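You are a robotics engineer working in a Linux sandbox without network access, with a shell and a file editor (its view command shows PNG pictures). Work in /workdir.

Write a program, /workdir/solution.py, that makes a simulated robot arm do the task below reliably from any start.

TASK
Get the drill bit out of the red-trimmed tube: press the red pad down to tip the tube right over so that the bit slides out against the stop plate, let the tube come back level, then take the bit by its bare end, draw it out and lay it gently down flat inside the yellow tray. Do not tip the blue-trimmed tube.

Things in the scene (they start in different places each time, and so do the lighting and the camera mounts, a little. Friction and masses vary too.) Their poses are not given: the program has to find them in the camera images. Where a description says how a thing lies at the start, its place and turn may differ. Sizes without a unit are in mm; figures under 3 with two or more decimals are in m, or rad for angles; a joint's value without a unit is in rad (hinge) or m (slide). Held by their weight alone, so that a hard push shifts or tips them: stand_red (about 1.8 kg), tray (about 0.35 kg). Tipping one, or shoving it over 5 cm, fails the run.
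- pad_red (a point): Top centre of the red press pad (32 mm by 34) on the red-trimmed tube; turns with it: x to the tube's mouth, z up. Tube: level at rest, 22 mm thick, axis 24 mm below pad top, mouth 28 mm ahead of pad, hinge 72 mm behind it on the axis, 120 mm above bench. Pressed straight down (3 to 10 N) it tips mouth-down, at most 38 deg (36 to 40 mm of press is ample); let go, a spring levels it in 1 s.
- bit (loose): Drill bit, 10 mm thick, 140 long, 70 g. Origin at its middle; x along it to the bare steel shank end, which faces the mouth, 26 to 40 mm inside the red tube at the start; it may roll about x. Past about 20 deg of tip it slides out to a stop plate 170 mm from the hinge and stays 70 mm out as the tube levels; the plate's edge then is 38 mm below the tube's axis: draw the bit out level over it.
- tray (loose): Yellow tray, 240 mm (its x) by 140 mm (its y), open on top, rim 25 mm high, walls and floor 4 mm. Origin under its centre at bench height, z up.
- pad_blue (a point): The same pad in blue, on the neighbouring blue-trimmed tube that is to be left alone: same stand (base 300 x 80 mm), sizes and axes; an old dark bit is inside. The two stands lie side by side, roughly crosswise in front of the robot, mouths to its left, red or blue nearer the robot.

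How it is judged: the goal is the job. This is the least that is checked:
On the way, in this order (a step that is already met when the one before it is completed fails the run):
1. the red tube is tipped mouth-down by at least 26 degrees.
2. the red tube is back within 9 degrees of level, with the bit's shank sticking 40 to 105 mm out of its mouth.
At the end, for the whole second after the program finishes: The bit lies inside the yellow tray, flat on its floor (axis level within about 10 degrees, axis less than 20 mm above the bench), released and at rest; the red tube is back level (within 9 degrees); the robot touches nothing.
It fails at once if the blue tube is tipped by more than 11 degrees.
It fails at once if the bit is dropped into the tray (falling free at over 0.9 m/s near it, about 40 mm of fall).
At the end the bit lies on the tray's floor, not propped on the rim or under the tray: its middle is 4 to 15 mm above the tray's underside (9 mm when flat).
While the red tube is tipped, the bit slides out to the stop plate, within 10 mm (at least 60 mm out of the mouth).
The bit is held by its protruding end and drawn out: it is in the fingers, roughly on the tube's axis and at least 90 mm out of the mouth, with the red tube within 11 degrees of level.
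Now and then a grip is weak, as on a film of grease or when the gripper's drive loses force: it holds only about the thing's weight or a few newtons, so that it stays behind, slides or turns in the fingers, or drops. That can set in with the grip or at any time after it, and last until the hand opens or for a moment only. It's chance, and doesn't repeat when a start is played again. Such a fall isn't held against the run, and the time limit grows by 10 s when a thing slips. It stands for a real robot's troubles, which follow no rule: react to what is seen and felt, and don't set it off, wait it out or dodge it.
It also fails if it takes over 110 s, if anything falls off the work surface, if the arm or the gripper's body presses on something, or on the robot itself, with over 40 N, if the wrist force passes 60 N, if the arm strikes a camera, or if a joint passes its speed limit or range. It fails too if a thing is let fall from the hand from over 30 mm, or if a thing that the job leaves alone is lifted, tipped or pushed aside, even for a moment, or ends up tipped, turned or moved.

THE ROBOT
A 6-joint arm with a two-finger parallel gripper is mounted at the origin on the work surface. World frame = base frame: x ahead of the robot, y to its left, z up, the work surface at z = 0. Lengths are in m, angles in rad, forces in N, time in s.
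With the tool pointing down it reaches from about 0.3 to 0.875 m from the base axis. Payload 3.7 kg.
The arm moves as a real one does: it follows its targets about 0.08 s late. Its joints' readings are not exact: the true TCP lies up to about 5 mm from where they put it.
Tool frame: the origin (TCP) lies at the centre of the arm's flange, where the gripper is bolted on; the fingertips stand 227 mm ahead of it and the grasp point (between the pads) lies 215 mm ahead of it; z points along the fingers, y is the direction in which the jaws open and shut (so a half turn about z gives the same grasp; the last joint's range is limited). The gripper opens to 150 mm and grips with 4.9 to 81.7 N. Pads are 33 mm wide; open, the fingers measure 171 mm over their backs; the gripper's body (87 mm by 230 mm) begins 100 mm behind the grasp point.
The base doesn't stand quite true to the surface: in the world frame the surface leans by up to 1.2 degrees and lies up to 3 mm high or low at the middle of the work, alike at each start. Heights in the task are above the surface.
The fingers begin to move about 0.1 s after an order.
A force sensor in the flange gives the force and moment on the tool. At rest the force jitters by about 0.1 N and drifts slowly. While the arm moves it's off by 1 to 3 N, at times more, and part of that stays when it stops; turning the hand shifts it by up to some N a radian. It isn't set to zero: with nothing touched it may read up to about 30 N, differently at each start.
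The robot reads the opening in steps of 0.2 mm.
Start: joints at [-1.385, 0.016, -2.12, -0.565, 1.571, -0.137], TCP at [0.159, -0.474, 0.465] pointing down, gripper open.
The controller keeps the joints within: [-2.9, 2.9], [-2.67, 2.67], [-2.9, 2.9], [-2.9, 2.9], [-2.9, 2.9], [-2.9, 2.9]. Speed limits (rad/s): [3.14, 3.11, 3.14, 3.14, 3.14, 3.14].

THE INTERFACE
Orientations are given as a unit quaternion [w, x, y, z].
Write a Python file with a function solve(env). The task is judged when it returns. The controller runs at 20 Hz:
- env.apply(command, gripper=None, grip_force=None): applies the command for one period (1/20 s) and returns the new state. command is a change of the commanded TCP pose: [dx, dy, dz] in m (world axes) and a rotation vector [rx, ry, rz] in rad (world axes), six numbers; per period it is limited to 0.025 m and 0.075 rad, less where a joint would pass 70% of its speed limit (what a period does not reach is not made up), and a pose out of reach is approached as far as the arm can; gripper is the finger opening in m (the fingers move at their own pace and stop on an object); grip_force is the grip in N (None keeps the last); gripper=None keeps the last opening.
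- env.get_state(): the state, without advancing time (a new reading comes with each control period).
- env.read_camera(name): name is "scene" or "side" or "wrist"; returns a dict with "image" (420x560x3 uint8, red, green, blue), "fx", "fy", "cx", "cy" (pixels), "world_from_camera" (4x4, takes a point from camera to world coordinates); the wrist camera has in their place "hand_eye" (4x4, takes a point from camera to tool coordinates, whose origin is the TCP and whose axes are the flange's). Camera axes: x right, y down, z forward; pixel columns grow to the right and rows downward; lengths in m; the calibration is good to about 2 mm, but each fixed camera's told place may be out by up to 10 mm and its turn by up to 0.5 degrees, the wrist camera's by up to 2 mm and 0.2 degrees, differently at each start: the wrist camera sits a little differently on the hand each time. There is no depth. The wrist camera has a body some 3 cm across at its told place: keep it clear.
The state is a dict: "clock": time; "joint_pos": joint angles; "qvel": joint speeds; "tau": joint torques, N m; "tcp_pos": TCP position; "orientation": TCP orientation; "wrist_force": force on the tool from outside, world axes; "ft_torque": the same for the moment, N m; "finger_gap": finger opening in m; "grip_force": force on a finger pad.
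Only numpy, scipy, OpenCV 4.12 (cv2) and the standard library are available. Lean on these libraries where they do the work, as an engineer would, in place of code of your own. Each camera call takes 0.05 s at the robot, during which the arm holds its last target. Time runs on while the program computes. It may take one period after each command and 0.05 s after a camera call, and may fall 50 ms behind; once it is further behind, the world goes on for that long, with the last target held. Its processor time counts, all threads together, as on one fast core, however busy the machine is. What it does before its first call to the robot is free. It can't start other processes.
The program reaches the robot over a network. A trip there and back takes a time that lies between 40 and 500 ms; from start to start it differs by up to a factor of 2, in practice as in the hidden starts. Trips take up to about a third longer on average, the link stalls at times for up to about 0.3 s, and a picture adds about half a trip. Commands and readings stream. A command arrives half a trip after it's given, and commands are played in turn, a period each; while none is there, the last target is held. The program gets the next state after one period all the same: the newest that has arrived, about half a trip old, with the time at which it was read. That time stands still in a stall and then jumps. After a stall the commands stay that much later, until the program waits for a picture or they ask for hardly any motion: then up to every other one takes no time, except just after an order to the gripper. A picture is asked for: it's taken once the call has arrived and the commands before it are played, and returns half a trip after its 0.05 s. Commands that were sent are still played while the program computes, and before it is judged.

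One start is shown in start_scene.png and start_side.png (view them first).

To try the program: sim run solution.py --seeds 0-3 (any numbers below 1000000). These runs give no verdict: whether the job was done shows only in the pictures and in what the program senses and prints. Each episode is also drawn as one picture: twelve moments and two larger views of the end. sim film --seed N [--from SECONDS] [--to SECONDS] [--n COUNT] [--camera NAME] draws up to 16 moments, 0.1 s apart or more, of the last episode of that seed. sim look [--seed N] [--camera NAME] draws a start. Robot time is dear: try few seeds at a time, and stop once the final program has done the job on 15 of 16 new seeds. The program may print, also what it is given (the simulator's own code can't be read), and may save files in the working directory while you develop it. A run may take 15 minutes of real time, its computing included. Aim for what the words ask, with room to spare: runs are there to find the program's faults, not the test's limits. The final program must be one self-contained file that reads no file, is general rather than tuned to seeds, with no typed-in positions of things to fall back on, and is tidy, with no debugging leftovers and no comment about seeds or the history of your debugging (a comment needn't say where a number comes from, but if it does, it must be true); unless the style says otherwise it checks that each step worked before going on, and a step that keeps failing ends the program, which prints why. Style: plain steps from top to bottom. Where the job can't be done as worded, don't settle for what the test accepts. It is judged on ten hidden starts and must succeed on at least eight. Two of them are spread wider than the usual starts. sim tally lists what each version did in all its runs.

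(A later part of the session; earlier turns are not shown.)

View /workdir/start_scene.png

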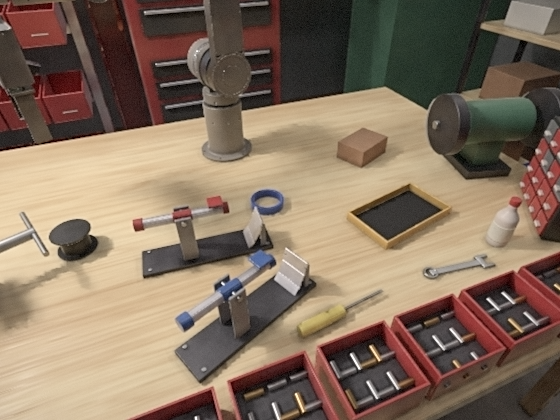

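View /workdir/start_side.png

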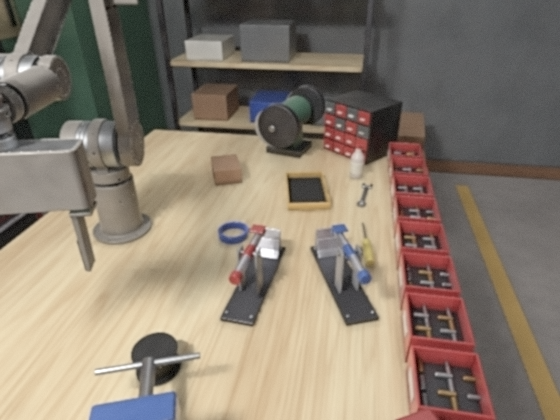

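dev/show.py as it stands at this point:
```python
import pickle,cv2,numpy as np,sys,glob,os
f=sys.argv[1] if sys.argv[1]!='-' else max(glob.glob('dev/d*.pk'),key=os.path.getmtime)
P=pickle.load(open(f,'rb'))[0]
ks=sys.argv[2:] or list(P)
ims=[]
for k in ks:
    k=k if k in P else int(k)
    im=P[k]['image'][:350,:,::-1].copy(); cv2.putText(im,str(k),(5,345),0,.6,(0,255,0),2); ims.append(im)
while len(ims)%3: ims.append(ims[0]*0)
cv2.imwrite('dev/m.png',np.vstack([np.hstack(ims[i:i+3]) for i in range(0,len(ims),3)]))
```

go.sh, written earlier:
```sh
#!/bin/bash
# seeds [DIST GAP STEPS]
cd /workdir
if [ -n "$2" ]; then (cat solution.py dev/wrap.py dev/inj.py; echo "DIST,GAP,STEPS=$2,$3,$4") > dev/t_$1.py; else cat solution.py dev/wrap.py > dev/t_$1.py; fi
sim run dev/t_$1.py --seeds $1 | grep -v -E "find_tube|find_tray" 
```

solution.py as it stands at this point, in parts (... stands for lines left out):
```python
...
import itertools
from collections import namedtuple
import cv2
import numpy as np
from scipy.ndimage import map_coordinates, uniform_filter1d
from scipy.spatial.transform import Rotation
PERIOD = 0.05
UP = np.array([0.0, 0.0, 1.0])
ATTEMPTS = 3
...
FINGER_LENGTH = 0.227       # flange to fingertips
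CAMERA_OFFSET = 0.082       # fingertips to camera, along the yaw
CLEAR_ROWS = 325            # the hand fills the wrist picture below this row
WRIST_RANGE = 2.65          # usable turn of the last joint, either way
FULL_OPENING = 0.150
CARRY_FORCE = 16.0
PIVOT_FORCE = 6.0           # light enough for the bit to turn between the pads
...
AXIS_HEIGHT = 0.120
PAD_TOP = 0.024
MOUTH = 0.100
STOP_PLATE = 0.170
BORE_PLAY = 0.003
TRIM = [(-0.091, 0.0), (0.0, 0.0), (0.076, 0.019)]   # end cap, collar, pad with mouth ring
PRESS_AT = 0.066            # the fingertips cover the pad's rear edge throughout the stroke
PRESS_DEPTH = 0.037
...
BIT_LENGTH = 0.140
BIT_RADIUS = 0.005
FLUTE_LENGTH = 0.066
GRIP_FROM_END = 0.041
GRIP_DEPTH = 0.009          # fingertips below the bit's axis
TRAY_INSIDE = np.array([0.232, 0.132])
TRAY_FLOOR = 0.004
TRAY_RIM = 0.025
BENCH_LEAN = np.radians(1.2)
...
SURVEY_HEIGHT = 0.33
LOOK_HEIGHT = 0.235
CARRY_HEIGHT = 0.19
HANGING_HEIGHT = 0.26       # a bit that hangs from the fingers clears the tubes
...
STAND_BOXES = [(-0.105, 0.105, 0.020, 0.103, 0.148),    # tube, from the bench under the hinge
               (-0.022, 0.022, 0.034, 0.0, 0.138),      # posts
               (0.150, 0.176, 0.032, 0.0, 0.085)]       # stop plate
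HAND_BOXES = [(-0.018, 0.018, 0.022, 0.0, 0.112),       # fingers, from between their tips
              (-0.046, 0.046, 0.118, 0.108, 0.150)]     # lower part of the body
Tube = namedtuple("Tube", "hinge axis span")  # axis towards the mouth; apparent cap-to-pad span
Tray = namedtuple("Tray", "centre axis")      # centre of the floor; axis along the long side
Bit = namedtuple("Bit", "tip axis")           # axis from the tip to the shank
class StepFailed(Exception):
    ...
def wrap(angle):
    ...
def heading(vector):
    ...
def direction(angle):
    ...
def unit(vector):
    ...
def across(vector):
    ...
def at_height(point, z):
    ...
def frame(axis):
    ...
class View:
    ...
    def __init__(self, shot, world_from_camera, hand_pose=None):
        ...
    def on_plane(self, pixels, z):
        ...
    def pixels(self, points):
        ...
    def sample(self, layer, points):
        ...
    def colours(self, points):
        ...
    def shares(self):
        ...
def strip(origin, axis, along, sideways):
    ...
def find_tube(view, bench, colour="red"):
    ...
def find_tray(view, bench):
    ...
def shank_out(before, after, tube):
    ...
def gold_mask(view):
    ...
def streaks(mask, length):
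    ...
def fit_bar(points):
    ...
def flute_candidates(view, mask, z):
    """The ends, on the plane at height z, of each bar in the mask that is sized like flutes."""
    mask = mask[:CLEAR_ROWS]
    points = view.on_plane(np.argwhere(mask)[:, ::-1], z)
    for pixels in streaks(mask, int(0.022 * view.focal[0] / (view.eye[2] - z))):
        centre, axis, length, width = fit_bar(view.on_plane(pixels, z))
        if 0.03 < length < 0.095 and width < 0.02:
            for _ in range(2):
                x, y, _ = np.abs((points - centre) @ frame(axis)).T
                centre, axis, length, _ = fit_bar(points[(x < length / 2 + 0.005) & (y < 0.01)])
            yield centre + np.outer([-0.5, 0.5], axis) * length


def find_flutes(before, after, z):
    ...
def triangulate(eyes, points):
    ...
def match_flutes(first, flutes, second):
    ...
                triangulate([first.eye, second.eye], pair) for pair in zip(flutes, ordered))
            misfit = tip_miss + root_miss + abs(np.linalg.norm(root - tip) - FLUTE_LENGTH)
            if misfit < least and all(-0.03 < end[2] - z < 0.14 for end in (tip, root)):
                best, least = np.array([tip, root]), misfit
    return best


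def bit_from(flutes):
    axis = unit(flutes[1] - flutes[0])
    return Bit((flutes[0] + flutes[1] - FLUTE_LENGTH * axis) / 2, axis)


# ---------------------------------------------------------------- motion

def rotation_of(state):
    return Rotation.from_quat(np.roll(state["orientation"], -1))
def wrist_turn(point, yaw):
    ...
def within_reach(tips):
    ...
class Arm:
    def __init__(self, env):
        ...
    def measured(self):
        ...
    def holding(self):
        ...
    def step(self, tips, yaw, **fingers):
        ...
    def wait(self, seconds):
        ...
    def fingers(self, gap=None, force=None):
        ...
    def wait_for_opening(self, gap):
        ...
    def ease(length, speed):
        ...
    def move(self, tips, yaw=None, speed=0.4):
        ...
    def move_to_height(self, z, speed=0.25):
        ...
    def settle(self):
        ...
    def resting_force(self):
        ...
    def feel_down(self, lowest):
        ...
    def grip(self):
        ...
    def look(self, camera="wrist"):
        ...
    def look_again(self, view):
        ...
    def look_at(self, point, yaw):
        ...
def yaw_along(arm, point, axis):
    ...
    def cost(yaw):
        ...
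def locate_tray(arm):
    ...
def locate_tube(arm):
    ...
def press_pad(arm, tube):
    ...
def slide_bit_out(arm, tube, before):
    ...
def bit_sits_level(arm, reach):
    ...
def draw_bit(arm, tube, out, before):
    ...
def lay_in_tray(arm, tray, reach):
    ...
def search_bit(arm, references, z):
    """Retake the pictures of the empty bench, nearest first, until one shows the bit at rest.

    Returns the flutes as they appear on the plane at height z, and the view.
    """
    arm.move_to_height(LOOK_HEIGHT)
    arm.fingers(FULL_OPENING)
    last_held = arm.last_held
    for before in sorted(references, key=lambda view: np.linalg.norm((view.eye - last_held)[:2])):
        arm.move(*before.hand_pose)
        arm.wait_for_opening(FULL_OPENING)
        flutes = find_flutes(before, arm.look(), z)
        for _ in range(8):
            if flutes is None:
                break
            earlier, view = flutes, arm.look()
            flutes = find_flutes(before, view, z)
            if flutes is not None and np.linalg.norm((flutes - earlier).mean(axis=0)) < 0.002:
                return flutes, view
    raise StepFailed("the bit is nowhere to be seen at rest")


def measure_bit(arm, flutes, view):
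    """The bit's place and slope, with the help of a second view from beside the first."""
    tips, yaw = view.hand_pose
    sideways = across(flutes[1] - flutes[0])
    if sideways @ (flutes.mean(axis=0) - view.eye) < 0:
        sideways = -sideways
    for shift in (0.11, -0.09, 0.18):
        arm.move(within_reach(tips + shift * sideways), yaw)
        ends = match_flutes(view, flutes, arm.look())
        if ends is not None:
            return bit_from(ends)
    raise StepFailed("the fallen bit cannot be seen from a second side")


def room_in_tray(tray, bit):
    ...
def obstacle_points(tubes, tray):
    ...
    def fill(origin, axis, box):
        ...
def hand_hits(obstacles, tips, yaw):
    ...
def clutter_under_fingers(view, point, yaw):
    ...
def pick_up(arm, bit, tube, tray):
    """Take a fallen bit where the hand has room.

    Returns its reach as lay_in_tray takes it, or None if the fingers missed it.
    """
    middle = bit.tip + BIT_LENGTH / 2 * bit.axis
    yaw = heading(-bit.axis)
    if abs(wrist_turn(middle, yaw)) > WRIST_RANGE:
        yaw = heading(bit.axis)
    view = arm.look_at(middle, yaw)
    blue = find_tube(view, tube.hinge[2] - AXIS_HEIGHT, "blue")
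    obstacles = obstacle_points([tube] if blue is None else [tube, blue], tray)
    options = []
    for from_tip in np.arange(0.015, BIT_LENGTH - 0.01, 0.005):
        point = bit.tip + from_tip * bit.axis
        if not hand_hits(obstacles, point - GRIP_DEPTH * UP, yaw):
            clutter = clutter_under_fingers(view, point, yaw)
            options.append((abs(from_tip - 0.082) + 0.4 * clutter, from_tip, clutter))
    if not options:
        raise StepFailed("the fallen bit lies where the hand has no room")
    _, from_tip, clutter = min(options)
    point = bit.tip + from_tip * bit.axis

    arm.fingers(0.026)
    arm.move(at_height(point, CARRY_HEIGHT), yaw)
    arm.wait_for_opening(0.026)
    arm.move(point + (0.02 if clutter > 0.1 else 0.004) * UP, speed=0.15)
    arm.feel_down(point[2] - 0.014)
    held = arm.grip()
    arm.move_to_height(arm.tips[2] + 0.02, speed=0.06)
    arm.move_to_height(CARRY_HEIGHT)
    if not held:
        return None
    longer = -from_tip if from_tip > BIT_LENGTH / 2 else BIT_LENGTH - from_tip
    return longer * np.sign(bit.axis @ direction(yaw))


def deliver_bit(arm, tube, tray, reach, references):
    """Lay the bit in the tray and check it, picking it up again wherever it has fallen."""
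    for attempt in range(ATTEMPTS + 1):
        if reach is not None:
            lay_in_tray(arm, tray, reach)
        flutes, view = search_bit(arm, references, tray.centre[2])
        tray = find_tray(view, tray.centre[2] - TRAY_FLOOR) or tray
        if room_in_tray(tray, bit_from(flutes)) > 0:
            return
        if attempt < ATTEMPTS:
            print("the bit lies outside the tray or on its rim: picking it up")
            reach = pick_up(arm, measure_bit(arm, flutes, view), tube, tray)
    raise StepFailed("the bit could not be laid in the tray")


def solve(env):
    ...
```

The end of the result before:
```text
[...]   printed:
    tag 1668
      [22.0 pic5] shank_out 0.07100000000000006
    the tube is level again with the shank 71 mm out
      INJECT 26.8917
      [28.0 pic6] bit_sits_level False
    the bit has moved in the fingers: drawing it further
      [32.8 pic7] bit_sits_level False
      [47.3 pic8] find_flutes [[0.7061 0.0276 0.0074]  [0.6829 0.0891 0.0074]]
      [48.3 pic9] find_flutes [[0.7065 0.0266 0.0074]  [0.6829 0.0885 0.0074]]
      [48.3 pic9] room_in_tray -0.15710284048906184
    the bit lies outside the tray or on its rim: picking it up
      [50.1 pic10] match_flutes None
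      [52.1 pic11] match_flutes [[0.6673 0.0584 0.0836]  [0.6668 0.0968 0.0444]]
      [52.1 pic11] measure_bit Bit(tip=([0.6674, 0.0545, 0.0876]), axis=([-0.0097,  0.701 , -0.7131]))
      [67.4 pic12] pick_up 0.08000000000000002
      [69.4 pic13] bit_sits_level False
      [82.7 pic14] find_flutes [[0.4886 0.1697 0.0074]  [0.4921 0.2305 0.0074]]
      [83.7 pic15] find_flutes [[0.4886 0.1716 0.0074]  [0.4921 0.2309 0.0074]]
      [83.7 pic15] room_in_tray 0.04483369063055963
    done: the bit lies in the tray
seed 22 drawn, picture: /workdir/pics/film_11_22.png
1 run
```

```bash
cd /workdir; python3 dev/show.py dev/d3_1668.pk 6 7 8 10 11 12 13 14; sim film --seed 22 --from 26 --to 34 --n 16; sim film --seed 22 --from 60 --to 80 --n 16;  python3 -c "
import numpy as np,pickle
np.set_printoptions(precision=4,suppress=True,linewidth=200)
P,l=pickle.load(open('dev/d3_1668.pk','rb'))
for c,k,s in l[::8]:
  if 26<s['clock']<83: print(s['clock'],s['tcp_pos']-[0,0,.227],s['wrist_force'].round(1),round(s['finger_gap'],4),round(s['grip_force'],1))
"
```

View /workdir/dev/m.png

```text
picture: /workdir/pics/part_0_22.png
picture: /workdir/pics/part_1_22.png
26.3917 [0.6682 0.0563 0.1035] [-2.5 -5.4 -9.1] 0.0096 16.0
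26.6583 [0.6672 0.0767 0.1048] [-2.3 -4.2 -8.7] 0.0096 16.0
27.1917 [0.6657 0.1057 0.1037] [-2.4 -4.5 -8.9] 0.0096 16.0
28.3917 [0.6654 0.1126 0.1037] [-1.8 -4.9 -8.1] 0.0101 0.0
28.7833 [0.6649 0.1192 0.1036] [-1.9 -5.5 -8.5] 0.0101 0.0
29.15 [0.6641 0.1352 0.1036] [-2.5 -5.4 -8.3] 0.0101 0.0
29.6 [0.6623 0.1669 0.1036] [-1.9 -4.2 -8.7] 0.0101 0.0
30.0083 [0.6621 0.1726 0.1036] [-2.4 -4.7 -8.4] 0.0101 0.0
30.4083 [0.662  0.1725 0.1051] [-2.3 -4.6 -9.2] 0.0101 0.0
30.7833 [0.6621 0.1726 0.1663] [-2.5 -5.1 -8.3] 0.0101 0.0
31.1833 [0.6621 0.1726 0.2443] [-2.5 -5.5 -7.5] 0.0101 0.0
31.4917 [0.6572 0.1721 0.2599] [-0.5 -5.3 -7.5] 0.0101 0.0
31.9667 [0.542  0.1698 0.259 ] [-2.7 -5.3 -8. ] 0.0101 0.0
33.125 [0.4925 0.1691 0.26  ] [-1.5 -5.2 -7.8] 0.0101 0.0
33.5833 [0.4926 0.1691 0.2528] [-2.1 -4.5 -7.4] 0.0101 0.0
33.9833 [0.4924 0.1692 0.2101] [-2.6 -4.4 -7.1] 0.0101 0.0
34.35 [0.4923 0.1692 0.1579] [-2.  -5.1 -8.4] 0.0101 0.0
34.7417 [0.4925 0.1692 0.1159] [-2.  -4.8 -8.6] 0.0101 0.0
35.15 [0.4924 0.1692 0.0946] [-2.  -4.9 -7.8] 0.0101 0.0
35.55 [0.4924 0.1731 0.0953] [-2.1 -4.6 -8.1] 0.0101 0.0
35.95 [0.4934 0.1864 0.0935] [-2.1 -4.1 -8.1] 0.0101 0.0
36.3333 [0.4944 0.2056 0.0885] [-2.6 -4.9 -8. ] 0.0101 0.0
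36.725 [0.4958 0.2277 0.0785] [-2.  -5.  -7.5] 0.0101 0.0
37.1583 [0.4971 0.2488 0.0608] [-1.5 -4.6 -7.2] 0.0101 0.0
37.5167 [0.4978 0.2602 0.0438] [-2.1 -4.7 -7.8] 0.0101 0.0
37.975 [0.4981 0.2667 0.0247] [-2.1 -4.4 -7.6] 0.0101 0.0
38.3417 [0.4983 0.2679 0.0154] [-2.2 -4.7 -7.4] 0.0101 0.0
38.75 [0.4984 0.2681 0.0119] [-2.6 -4.8 -8. ] 0.0101 0.0
39.175 [0.4983 0.268  0.0118] [-2.3 -4.6 -8.2] 0.0101 0.0
39.5583 [0.4983 0.268  0.0106] [-2.7 -3.9 -7.6] 0.0101 0.0
39.9667 [0.4982 0.268  0.01  ] [-2.8 -4.1 -7.8] 0.0101 0.0
40.2667 [0.4983 0.268  0.0083] [-2.2 -4.  -8. ] 0.0101 0.0
40.7167 [0.4982 0.268  0.0081] [-1.8 -4.2 -7.9] 0.0101 0.0
41.1333 [0.4982 0.268  0.0063] [-2.  -3.9 -7.9] 0.0101 0.0
41.575 [0.4982 0.268  0.0046] [-2.5 -3.8 -7.9] 0.0101 0.0
41.9833 [0.4983 0.268  0.0044] [-2.1 -4.  -8.1] 0.0101 0.0
42.3833 [0.4984 0.268  0.0039] [-6.6 -5.7  3.1] 0.0101 5.6
42.65 [0.4982 0.268  0.0043] [-2.3 -4.1 -8.4] 0.0101 0.0
43.175 [0.4982 0.268  0.0049] [-2.  -4.1 -8.5] 0.0299 0.0
43.5417 [0.4981 0.2679 0.0058] [-1.7 -4.2 -8.6] 0.0299 0.0
43.9833 [0.4982 0.268  0.0283] [-2.  -3.6 -8.8] 0.0299 0.0
44.275 [0.4982 0.268  0.0356] [-2.  -4.3 -8.5] 0.0299 0.0
44.7583 [0.4981 0.2679 0.1025] [-1.  -4.3 -7.7] 0.0299 0.0
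45.1333 [0.498  0.2679 0.1826] [-2.4 -3.8 -7.6] 0.0299 0.0
45.525 [0.498  0.2679 0.2358] [-2.2 -4.5 -7.8] 0.0299 0.0
45.9583 [0.4957 0.2856 0.2351] [-2.1 -4.1 -7.8] 0.0857 0.0
46.375 [0.496  0.2851 0.235 ] [-2.1 -3.9 -7.9] 0.149 0.0
47.525 [0.496  0.2849 0.2353] [-2.1 -4.6 -7.7] 0.1499 0.0
48.6833 [0.496  0.2849 0.2353] [-1.9 -4.6 -7.4] 0.1499 0.0
49.0917 [0.5189 0.2937 0.2367] [-2.1 -4.6 -9.1] 0.1499 0.0
50.1833 [0.5987 0.3238 0.2355] [-1.8 -4.  -8.4] 0.1499 0.0
50.6 [0.5987 0.3238 0.2356] [-1.4 -3.8 -8.2] 0.1499 0.0
50.975 [0.5541 0.3065 0.2347] [-1.3 -4.3 -7.4] 0.1499 0.0
52.1583 [0.4122 0.253  0.2351] [-2.  -4.6 -7.2] 0.1499 0.0
52.6167 [0.4121 0.253  0.2353] [-2.1 -4.6 -7.1] 0.1499 0.0
52.9333 [0.4525 0.2357 0.2365] [-3.7 -3.4 -7.4] 0.1499 0.0
53.4333 [0.6122 0.1668 0.236 ] [-0.7 -3.8 -7.2] 0.1499 0.0
54.9583 [0.666  0.1436 0.2354] [-2.3 -4.2 -8.4] 0.1499 0.0
55.3583 [0.6658 0.1399 0.2317] [-1.6 -2.6 -5.4] 0.1308 0.0
55.725 [0.6662 0.1112 0.1901] [-2.1 -5.1 -9.4] 0.0662 0.0
56.1583 [0.6667 0.1103 0.1899] [-1.  -4.4 -8.3] 0.026 0.0
56.575 [0.6667 0.1106 0.1898] [-1.9 -4.8 -7.4] 0.026 0.0
56.95 [0.6667 0.1106 0.1637] [-2.5 -4.3 -7. ] 0.026 0.0
57.3167 [0.6665 0.1106 0.1124] [-1.3 -5.  -7.4] 0.026 0.0
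57.7333 [0.6664 0.1106 0.0565] [-2.1 -4.1 -7.9] 0.026 0.0
58.0917 [0.6666 0.1106 0.0351] [-1.7 -4.4 -7.9] 0.026 0.0
58.5583 [0.6666 0.1106 0.0349] [-2.  -4.4 -7.9] 0.026 0.0
58.925 [0.6666 0.1106 0.0349] [-2.1 -4.1 -7.8] 0.026 0.0
59.3167 [0.6666 0.1106 0.0333] [-2.4 -4.4 -7.9] 0.026 0.0
59.7667 [0.6666 0.1106 0.0328] [-2.  -4.1 -7.8] 0.026 0.0
60.1167 [0.6666 0.1106 0.0314] [-2.3 -3.8 -8. ] 0.026 0.0
60.575 [0.6666 0.1106 0.0304] [-1.9 -3.8 -7.7] 0.026 0.0
60.95 [0.6665 0.1106 0.0295] [-1.9 -4.2 -7.6] 0.026 0.0
61.375 [0.6666 0.1106 0.0277] [-1.8 -4.3 -7.7] 0.026 0.0
61.7167 [0.6666 0.1106 0.0277] [-2.  -3.7 -7.3] 0.026 0.0
62.1167 [0.6665 0.1106 0.0258] [-2.3 -4.2 -7.9] 0.026 0.0
62.55 [0.6666 0.1106 0.0241] [-2.5 -4.2 -8. ] 0.026 0.0
62.9583 [0.6666 0.1106 0.024 ] [-2.7 -4.1 -7.6] 0.026 0.0
63.3667 [0.6665 0.1106 0.0222] [-2.5 -4.4 -7.7] 0.026 0.0
63.725 [0.6666 0.1106 0.021 ] [-2.6 -4.6 -8.1] 0.026 0.0
64.1167 [0.6666 0.1106 0.0203] [-2.4 -4.1 -7.7] 0.026 0.0
64.5583 [0.6666 0.1106 0.0189] [-2.2 -4.7 -7.9] 0.026 0.0
64.9667 [0.6666 0.1106 0.0176] [-2.1 -4.8 -8.1] 0.026 0.0
65.3333 [0.6666 0.1106 0.0168] [-1.8 -4.4 -7.7] 0.026 0.0
65.7333 [0.6665 0.1106 0.0168] [-1.8 -4.3 -7.9] 0.0094 16.0
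66.0917 [0.6665 0.1106 0.0168] [-1.7 -4.4 -7.8] 0.0094 16.0
66.5583 [0.6663 0.1106 0.0186] [-2.4 -4.4 -8.9] 0.0094 16.0
66.9333 [0.6666 0.1106 0.0369] [-1.6 -4.3 -8.3] 0.0094 16.0
67.3083 [0.6664 0.1106 0.0578] [ -1.8  -4.7 -10.3] 0.0094 16.0
67.7667 [0.6665 0.1106 0.1614] [-1.6 -4.  -7.7] 0.0094 16.0
68.1333 [0.6642 0.1112 0.1909] [-0.4 -4.  -8.9] 0.0094 16.0
68.5583 [0.58   0.1393 0.1888] [-1.8 -4.1 -8.6] 0.0094 16.0
69.5833 [0.4922 0.1688 0.1903] [-1.8 -3.8 -8.7] 0.0094 16.0
69.9833 [0.4926 0.1687 0.1902] [-2.  -4.1 -8. ] 0.0094 16.0
70.3667 [0.4925 0.1687 0.1693] [-2.4 -5.  -7.3] 0.0094 16.0
70.6833 [0.4923 0.1687 0.125 ] [-1.9 -3.7 -7.8] 0.0094 16.0
71.1417 [0.4922 0.1687 0.0774] [-2.1 -4.2 -9.5] 0.0094 16.0
71.5917 [0.4924 0.1711 0.0764] [-2.2 -4.2 -8. ] 0.0097 6.0
71.9583 [0.4932 0.184  0.0747] [-2.4 -4.8 -8.8] 0.0097 6.0
72.3167 [0.4944 0.2025 0.0693] [-2.5 -5.  -9.1] 0.0097 6.0
72.8 [0.4961 0.2283 0.0542] [-2.  -5.2 -9.1] 0.0097 6.0
73.175 [0.497  0.2416 0.0376] [-1.7 -4.2 -8.3] 0.0097 6.0
73.575 [0.4974 0.2475 0.0217] [-2.  -4.3 -7.5] 0.0097 6.0
74.0167 [0.4976 0.2485 0.0125] [-2.2 -4.3 -7.2] 0.0097 6.0
74.4167 [0.4977 0.2486 0.0119] [-2.7 -4.7 -7.6] 0.0097 6.0
74.775 [0.4976 0.2485 0.0118] [-2.7 -4.6 -7.9] 0.0097 6.0
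75.1833 [0.4975 0.2485 0.01  ] [-2.2 -4.3 -7.2] 0.0097 6.0
75.6 [0.4975 0.2485 0.0087] [-1.9 -4.4 -7.4] 0.0097 6.0
75.975 [0.4975 0.2485 0.0082] [-1.9 -3.9 -7.6] 0.0097 6.0
76.4167 [0.4975 0.2485 0.0063] [-1.8 -4.1 -7.8] 0.0097 6.0
76.7833 [0.4975 0.2485 0.0054] [-1.8 -3.9 -7.6] 0.0097 6.0
77.1917 [0.4975 0.2485 0.0045] [-2.  -3.8 -7.4] 0.0097 6.0
77.5833 [0.4976 0.2486 0.0037] [-6.  -6.   2.6] 0.0097 10.7
78.0083 [0.4975 0.2485 0.0039] [-1.9 -4.2 -8.5] 0.0097 6.0
78.3917 [0.4975 0.2485 0.0045] [-1.8 -4.3 -7.7] 0.0283 0.0
78.6917 [0.4975 0.2485 0.0047] [-2.1 -4.2 -7.7] 0.0299 0.0
79.1417 [0.4971 0.2484 0.0135] [-1.  -4.8 -8.4] 0.0299 0.0
79.5667 [0.4975 0.2485 0.0345] [-1.6 -3.6 -7.8] 0.0299 0.0
79.975 [0.4975 0.2485 0.0586] [ -2.2  -4.3 -10.4] 0.0299 0.0
80.3833 [0.4974 0.2485 0.1425] [-1.  -5.3 -8.2] 0.0299 0.0
80.775 [0.4972 0.2484 0.2222] [-2.2 -4.  -7.5] 0.0299 0.0
81.2167 [0.4967 0.2613 0.2356] [-1.9 -5.  -7.7] 0.0563 0.0
81.575 [0.4958 0.2859 0.2348] [-2.  -4.8 -7.7] 0.1197 0.0
82.0167 [0.496  0.2849 0.2353] [-2.1 -4.2 -8.1] 0.1499 0.0
```

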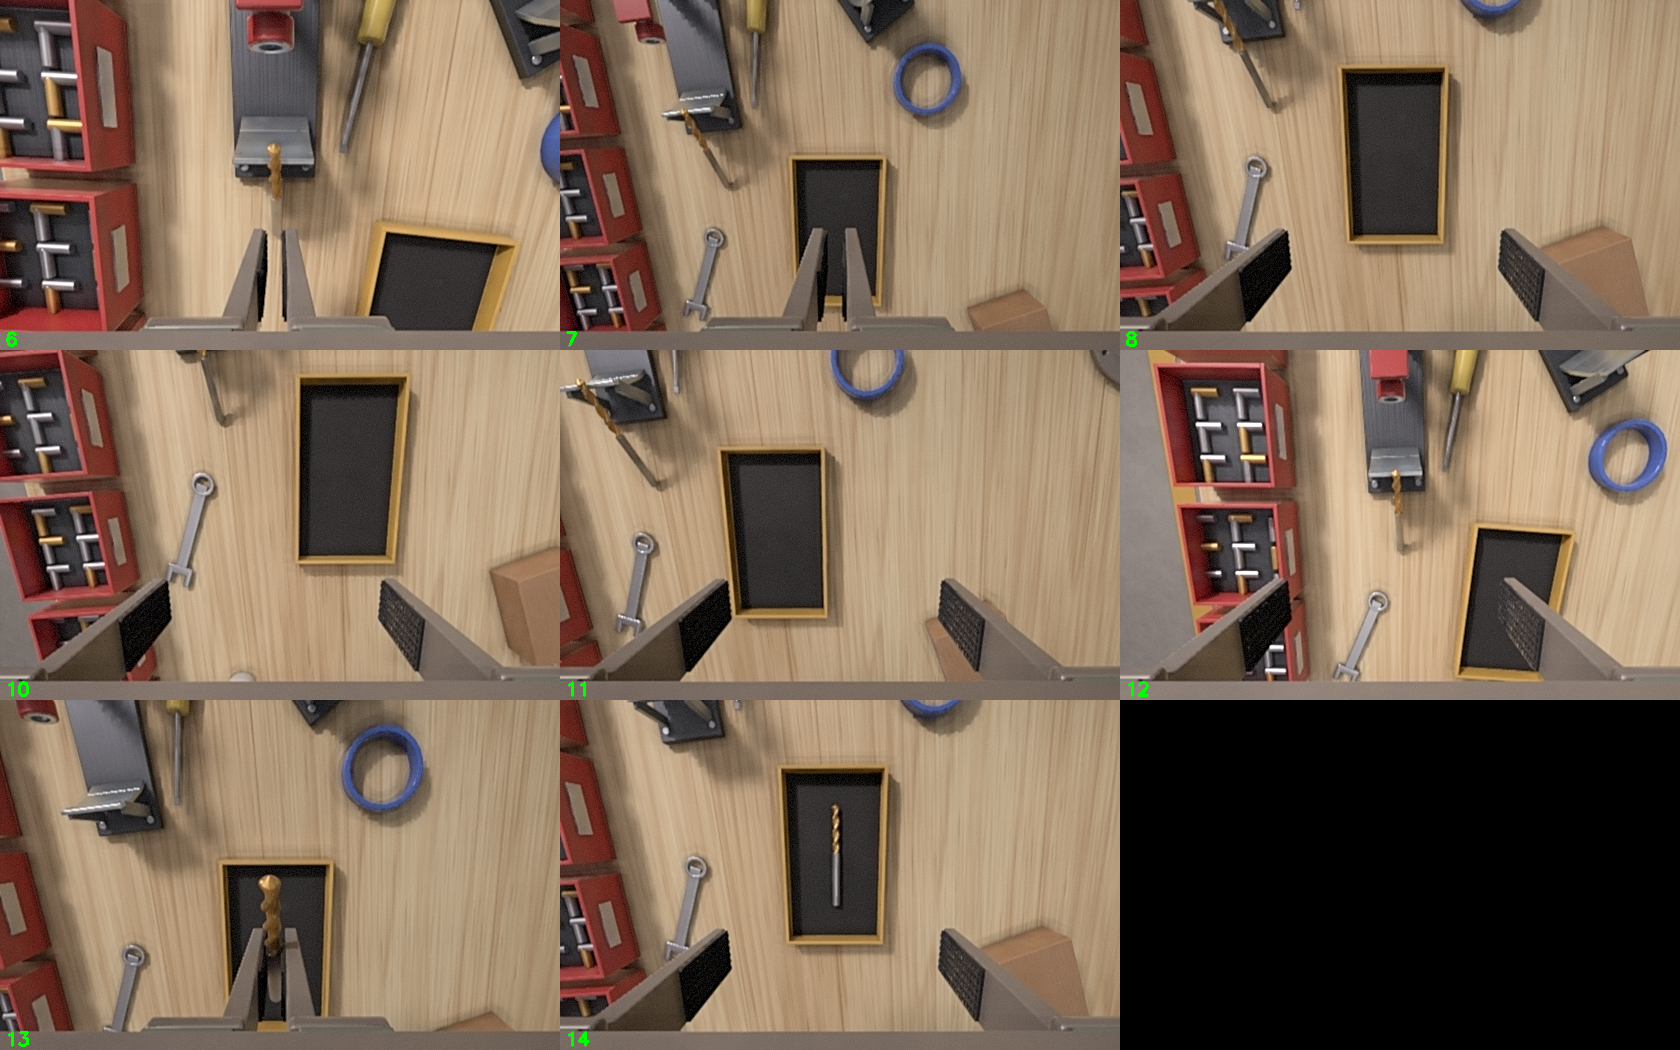

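```bash
cd /workdir; python3 - <<'E'
s=open('solution.py').read()
s=s.replace('''    for pixels in streaks(mask, int(0.022 * view.focal[0] / (view.eye[2] - z))):
''','''    for pixels in streaks(mask, int(0.022 * view.focal[0] / (view.eye[2] - z))):
        if pixels.min() < 5 or np.any(pixels > np.array(mask.shape[::-1]) - 5):
            continue
''')
s=s.replace('''def bit_from(flutes):
    axis = unit(flutes[1] - flutes[0])
    return Bit((flutes[0] + flutes[1] - FLUTE_LENGTH * axis) / 2, axis)
''','''def bit_from(flutes, bench):
    """The whole bit from its flutes, sloping no more than lets its shank rest on the bench."""
    centre, axis = flutes.mean(axis=0), unit(flutes[1] - flutes[0])
    steepest = min((bench + BIT_RADIUS - centre[2]) / (BIT_LENGTH - FLUTE_LENGTH / 2), 0.0)
    rise = max(axis[2], steepest)
    axis = direction(heading(axis)) * np.sqrt(1 - rise ** 2) + rise * UP
    return Bit(centre - FLUTE_LENGTH / 2 * axis, axis)
''')
s=s.replace('def measure_bit(arm, flutes, view):','def measure_bit(arm, flutes, view, bench):').replace('return bit_from(ends)','return bit_from(ends, bench)')
s=s.replace('bit_from(flutes)) > 0','bit_from(flutes, bench)) > 0').replace('measure_bit(arm, flutes, view), tube','measure_bit(arm, flutes, view, bench), tube')
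s=s.replace('''    for attempt in range(ATTEMPTS + 1):
''','''    for attempt in range(ATTEMPTS + 1):
''').replace('''wherever it has fallen."""
''','''wherever it has fallen."""
    bench = tube.hinge[2] - AXIS_HEIGHT
''')
s=s.replace('''    arm.move(point + (0.02 if clutter > 0.1 else 0.004) * UP, speed=0.15)
    arm.feel_down(point[2] - 0.014)
''','''    if point[2] > bench + 0.035:
        arm.move(point - (GRIP_DEPTH + 0.002) * UP, speed=0.1)
    else:
        arm.move(point + (0.018 if clutter > 0.1 else 0.003) * UP, speed=0.15)
        arm.feel_down(point[2] - 0.013)
''').replace('''    blue = find_tube(view, tube.hinge[2] - AXIS_HEIGHT, "blue")
''','''    bench = tube.hinge[2] - AXIS_HEIGHT
    blue = find_tube(view, bench, "blue")
''')
open('solution.py','w').write(s)
E
dev/go.sh 30-37
```

```text
seed 30: ran (49.15 s, 0.07 s of it while the program computed)
  peaks (forces smoothed over 0.04 s; joint_speed as a share of its limit): {'wrist_N': 10.26, 'joint_speed': 0.35}
  printed:
    tag 1360
      [23.6 pic5] shank_out 0.07000000000000006
    the tube is level again with the shank 70 mm out
      [29.7 pic6] bit_sits_level True
      [32.7 pic7] bit_sits_level True
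      [46.4 pic8] find_flutes [[0.4493 0.2943 0.0103]  [0.461  0.3531 0.0103]]
      [47.5 pic9] find_flutes [[0.4499 0.2967 0.0103]  [0.461  0.353  0.0103]]
      [47.5 pic9] room_in_tray 0.04468530970056993
    done: the bit lies in the tray
seed 31: ran (42.15 s, 0.07 s of it while the program computed)
  peaks (forces smoothed over 0.04 s; joint_speed as a share of its limit): {'wrist_N': 15.34, 'joint_speed': 0.36}
  printed:
    tag 4516
      [20.5 pic5] shank_out 0.07000000000000006
    the tube is level again with the shank 70 mm out
      [26.2 pic6] bit_sits_level True
      [28.4 pic7] bit_sits_level True
      [39.8 pic8] find_flutes [[0.433  0.1134 0.0065]  [0.4182 0.1727 0.0065]]
      [40.6 pic9] find_flutes [[0.4332 0.1132 0.0065]  [0.4181 0.1724 0.0065]]
      [40.6 pic9] room_in_tray 0.044159738987098046
    done: the bit lies in the tray
seed 32: ran (49.03 s, 0.07 s of it while the program computed)
  peaks (forces smoothed over 0.04 s; joint_speed as a share of its limit): {'wrist_N': 11.7, 'joint_speed': 0.36}
  printed:
    tag 2103
      [24.2 pic5] shank_out 0.07000000000000006
    the tube is level again with the shank 70 mm out
      [30.4 pic6] bit_sits_level True
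      [32.8 pic7] bit_sits_level True
      [46.2 pic8] find_flutes [[0.477  0.2527 0.0083]  [0.4729 0.3103 0.0083]]
      [47.4 pic9] find_flutes [[0.4771 0.2529 0.0083]  [0.4731 0.3115 0.0083]]
      [47.4 pic9] room_in_tray 0.04403682831033959
    done: the bit lies in the tray
seed 33: ran (49.5 s, 0.05 s of it while the program computed)
  peaks (forces smoothed over 0.04 s; joint_speed as a share of its limit): {'wrist_N': 13.47, 'joint_speed': 0.36}
  printed:
    tag 471
      [23.5 pic5] shank_out 0.07100000000000006
    the tube is level again with the shank 71 mm out
      [29.8 pic6] bit_sits_level True
      [32.6 pic7] bit_sits_level True
      [46.6 pic8] find_flutes [[0.566  0.1944 0.0086]  [0.5695 0.256  0.0086]]
      [47.9 pic9] find_flutes [[0.5659 0.1942 0.0086]  [0.5696 0.2559 0.0086]]
      [47.9 pic9] room_in_tray 0.04463445412837934
    done: the bit lies in the tray
seed 34: ran (46.26 s, 0.07 s of it while the program computed)
  peaks (forces smoothed over 0.04 s; joint_speed as a share of its limit): {'wrist_N': 12.07, 'joint_speed': 0.35}
  printed:
    tag 6763
      [21.6 pic5] shank_out 0.07000000000000006
    the tube is level again with the shank 70 mm out
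      [27.6 pic6] bit_sits_level True
      [30.4 pic7] bit_sits_level True
      [43.6 pic8] find_flutes [[0.5584 0.1566 0.0084]  [0.5718 0.2142 0.0084]]
      [44.6 pic9] find_flutes [[0.5584 0.1572 0.0084]  [0.5719 0.214  0.0084]]
      [44.6 pic9] room_in_tray 0.043993052330937574
    done: the bit lies in the tray
seed 35: ran (42.3 s, 0.06 s of it while the program computed)
  peaks (forces smoothed over 0.04 s; joint_speed as a share of its limit): {'wrist_N': 10.85, 'joint_speed': 0.36}
  printed:
    tag 2534
      [20.4 pic5] shank_out 0.07400000000000007
    the tube is level again with the shank 74 mm out
      [26.2 pic6] bit_sits_level True
      [28.3 pic7] bit_sits_level True
      [39.8 pic8] find_flutes [[0.585  0.0811 0.0062]  [0.5774 0.1377 0.0062]]
      [40.7 pic9] find_flutes [[0.5847 0.0778 0.0062]  [0.5776 0.1379 0.0062]]
      [40.7 pic9] room_in_tray 0.044480842250868596
    done: the bit lies in the tray
seed 36: ran (51.6 s, 0.06 s of it while the program computed)
  peaks (forces smoothed over 0.04 s; joint_speed as a share of its limit): {'wrist_N': 8.69, 'joint_speed': 0.41}
  printed:
    tag 3426
      [24.1 pic5] shank_out 0.06900000000000006
    the tube is level again with the shank 69 mm out
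      [30.5 pic6] bit_sits_level True
      [34.5 pic7] bit_sits_level True
      [48.8 pic8] find_flutes [[0.5421 0.2725 0.0106]  [0.5265 0.3285 0.0106]]
      [50.0 pic9] find_flutes [[0.5424 0.2704 0.0106]  [0.5267 0.3287 0.0106]]
      [50.0 pic9] room_in_tray 0.04334438745023948
    done: the bit lies in the tray
seed 37: ran (48.33 s, 0.06 s of it while the program computed)
  peaks (forces smoothed over 0.04 s; joint_speed as a share of its limit): {'wrist_N': 10.46, 'joint_speed': 0.36}
  printed:
    tag 2952
      [23.3 pic5] shank_out 0.07000000000000006
    the tube is level again with the shank 70 mm out
      [29.5 pic6] bit_sits_level True
      [32.4 pic7] bit_sits_level True
      [45.4 pic8] find_flutes [[0.5038 0.2245 0.0082]  [0.5029 0.2846 0.0082]]
      [46.7 pic9] find_flutes [[0.5038 0.2245 0.0082]  [0.5029 0.284  0.0082]]
      [46.7 pic9] room_in_tray 0.04400027306900357
    done: the bit lies in the tray
seed 30 drawn, picture: /workdir/pics/film_19_30.png
seed 31 drawn, picture: /workdir/pics/film_19_31.png
seed 32 drawn, picture: /workdir/pics/film_19_32.png
seed 33 drawn, picture: /workdir/pics/film_19_33.png
seed 34 drawn, picture: /workdir/pics/film_19_34.png
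seed 35 drawn, picture: /workdir/pics/film_19_35.png
seed 36 drawn, picture: /workdir/pics/film_19_36.png
seed 37 drawn, picture: /workdir/pics/film_19_37.png
8 run
```

```bash
cd /workdir; python3 - <<'E'
s=open('solution.py').read()
s=s.replace('''            if flutes is not None and np.linalg.norm((flutes - earlier).mean(axis=0)) < 0.002:
''','''            rolling = across(earlier[1] - earlier[0])
            if flutes is not None and abs((flutes - earlier).mean(axis=0) @ rolling) < 0.001:
''')
open('solution.py','w').write(s)
E
dev/go.sh 40 0.003 0.014 14; dev/go.sh 41 0.13 0.00993 16;  sim film --seed 41 --from 26 --to 42 --n 16
```

```text
seed 40: ran (52.03 s, 0.07 s of it while the program computed)
  peaks (forces smoothed over 0.04 s; joint_speed as a share of its limit): {'wrist_N': 11.33, 'joint_speed': 0.36}
  printed:
    tag 995
      [21.5 pic5] shank_out 0.07300000000000006
    the tube is level again with the shank 73 mm out
      INJECT 25.125
      [27.3 pic6] bit_sits_level False
    the bit has left the fingers: looking at the tube
      [29.9 pic7] shank_out 0.10100000000000009
      [35.4 pic8] bit_sits_level True
      [37.5 pic9] bit_sits_level True
      [49.5 pic10] find_flutes [[0.5636 0.1358 0.0062]  [0.5756 0.1962 0.0062]]
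      [50.5 pic11] find_flutes [[0.5634 0.1357 0.0062]  [0.5758 0.196  0.0062]]
      [50.5 pic11] room_in_tray 0.039355471038083414
    done: the bit lies in the tray
seed 40 drawn, picture: /workdir/pics/film_20_40.png
1 run
seed 41: ran (46.1 s, 0.06 s of it while the program computed)
  peaks (forces smoothed over 0.04 s; joint_speed as a share of its limit): {'wrist_N': 8.64, 'joint_speed': 0.36}
  printed:
    tag 1757
      [23.1 pic5] shank_out 0.07100000000000006
    the tube is level again with the shank 71 mm out
      [29.0 pic6] bit_sits_level True
      INJECT 30.0667
      [31.9 pic7] bit_sits_level False
      [34.7 pic8] find_flutes [[0.5115 0.2883 0.0103]  [0.5103 0.2351 0.0103]]
      [35.8 pic9] find_flutes None
      [38.0 pic10] find_flutes [[0.5106 0.3205 0.0103]  [0.5088 0.2491 0.0103]]
      [39.0 pic11] find_flutes [[0.511  0.3204 0.0103]  [0.5092 0.2484 0.0103]]
      [39.0 pic11] room_in_tray -0.09510918274445855
    the bit lies outside the tray or on its rim: picking it up
      [40.7 pic12] match_flutes None
      [42.5 pic13] match_flutes None
      [44.6 pic14] match_flutes None
    stopped: the fallen bit cannot be seen from a second side
seed 41 drawn, picture: /workdir/pics/film_21_41.png
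1 run
picture: /workdir/pics/part_2_41.png
```

View /workdir/pics/part_2_41.png

```bash
cd /workdir; python3 dev/show.py dev/d3_1757.pk 1 7 8 9 4 10 12 13 14;  python3 -c "
import numpy as np,pickle
np.set_printoptions(precision=4,suppress=True,linewidth=200)
P,l=pickle.load(open('dev/d3_1757.pk','rb'))
for c,k,s in l:
  if 30<s['clock']<32: print(s['clock'],s['tcp_pos']-[0,0,.227],s['wrist_force'].round(1),round(s['finger_gap'],4),round(s['grip_force'],2))
"
```

View /workdir/dev/m.png

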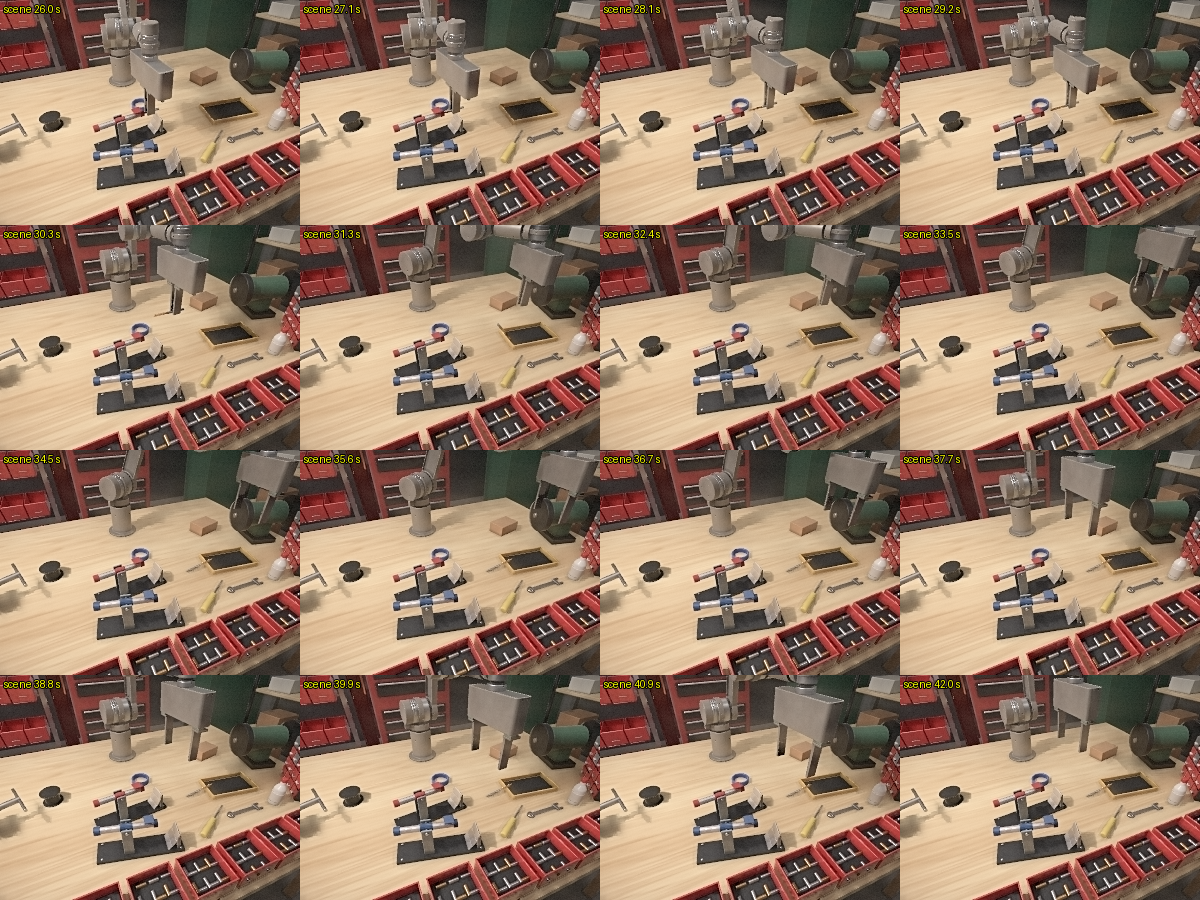

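```text
30.0667 [0.4995 0.0807 0.1916] [-2.1  1.1  3.4] 0.0096 15.99
30.1167 [0.4994 0.0813 0.1916] [-2.   0.5  2.5] 0.0096 15.99
30.1667 [0.4993 0.0829 0.1908] [-2.4  0.   2.5] 0.0096 15.99
30.225 [0.4994 0.0871 0.1899] [-1.5  0.1  2.3] 0.0096 15.99
30.275 [0.4998 0.0921 0.1896] [-1.7  1.8  1.5] 0.0096 16.0
30.325 [0.5001 0.0952 0.1895] [-2.1  2.5  2.1] 0.0096 15.99
30.3417 [0.5002 0.0958 0.1895] [-2.1  1.6  2.1] 0.0096 15.99
30.3917 [0.5003 0.0979 0.1896] [-2.1 -0.2  2.5] 0.0096 15.99
30.4417 [0.5007 0.1035 0.1897] [-2.3 -0.6  2.6] 0.0096 15.99
30.4917 [0.5014 0.1122 0.1899] [-1.9  0.6  2.3] 0.0096 15.99
30.5833 [0.503  0.1329 0.1901] [-1.7  0.6  2.1] 0.0096 15.99
30.6333 [0.5039 0.1459 0.1901] [-1.7  0.5  3.4] 0.0096 15.99
30.6833 [0.5048 0.1597 0.19  ] [-1.5 -0.5  2.9] 0.0096 15.99
30.6917 [0.505  0.1621 0.19  ] [-1.6 -0.4  2.7] 0.0096 15.99
30.7 [0.5051 0.1645 0.19  ] [-1.7 -0.1  1.9] 0.0096 15.99
30.75 [0.5061 0.1791 0.19  ] [-2.8  0.5  3.2] 0.0099 4.29
30.8 [0.5072 0.194  0.19  ] [-1.5  0.3  3.9] 0.0099 1.33
30.85 [0.5082 0.209  0.19  ] [-1.4  1.2  3.9] 0.0099 0.9
30.95 [0.5103 0.2383 0.19  ] [-2.2  0.7  3.5] 0.0099 0.47
31.0 [0.5112 0.2521 0.19  ] [-2.7  0.8  4. ] 0.0099 0.0
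31.0667 [0.5124 0.2693 0.19  ] [-2.2  0.4  4.3] 0.0099 0.0
31.1167 [0.5132 0.281  0.19  ] [-2.6  0.9  3.6] 0.0099 0.0
31.1667 [0.5139 0.2913 0.19  ] [-2.7  0.6  3.4] 0.0099 0.0
31.8917 [0.5161 0.3187 0.1899] [-2.3  0.9  3. ] 0.0005 0.0
31.9 [0.5161 0.3187 0.1899] [-2.4  1.   2.8] 0.0005 0.0
31.95 [0.5161 0.3187 0.19  ] [-2.5  1.   3.2] 0.0005 0.0
```

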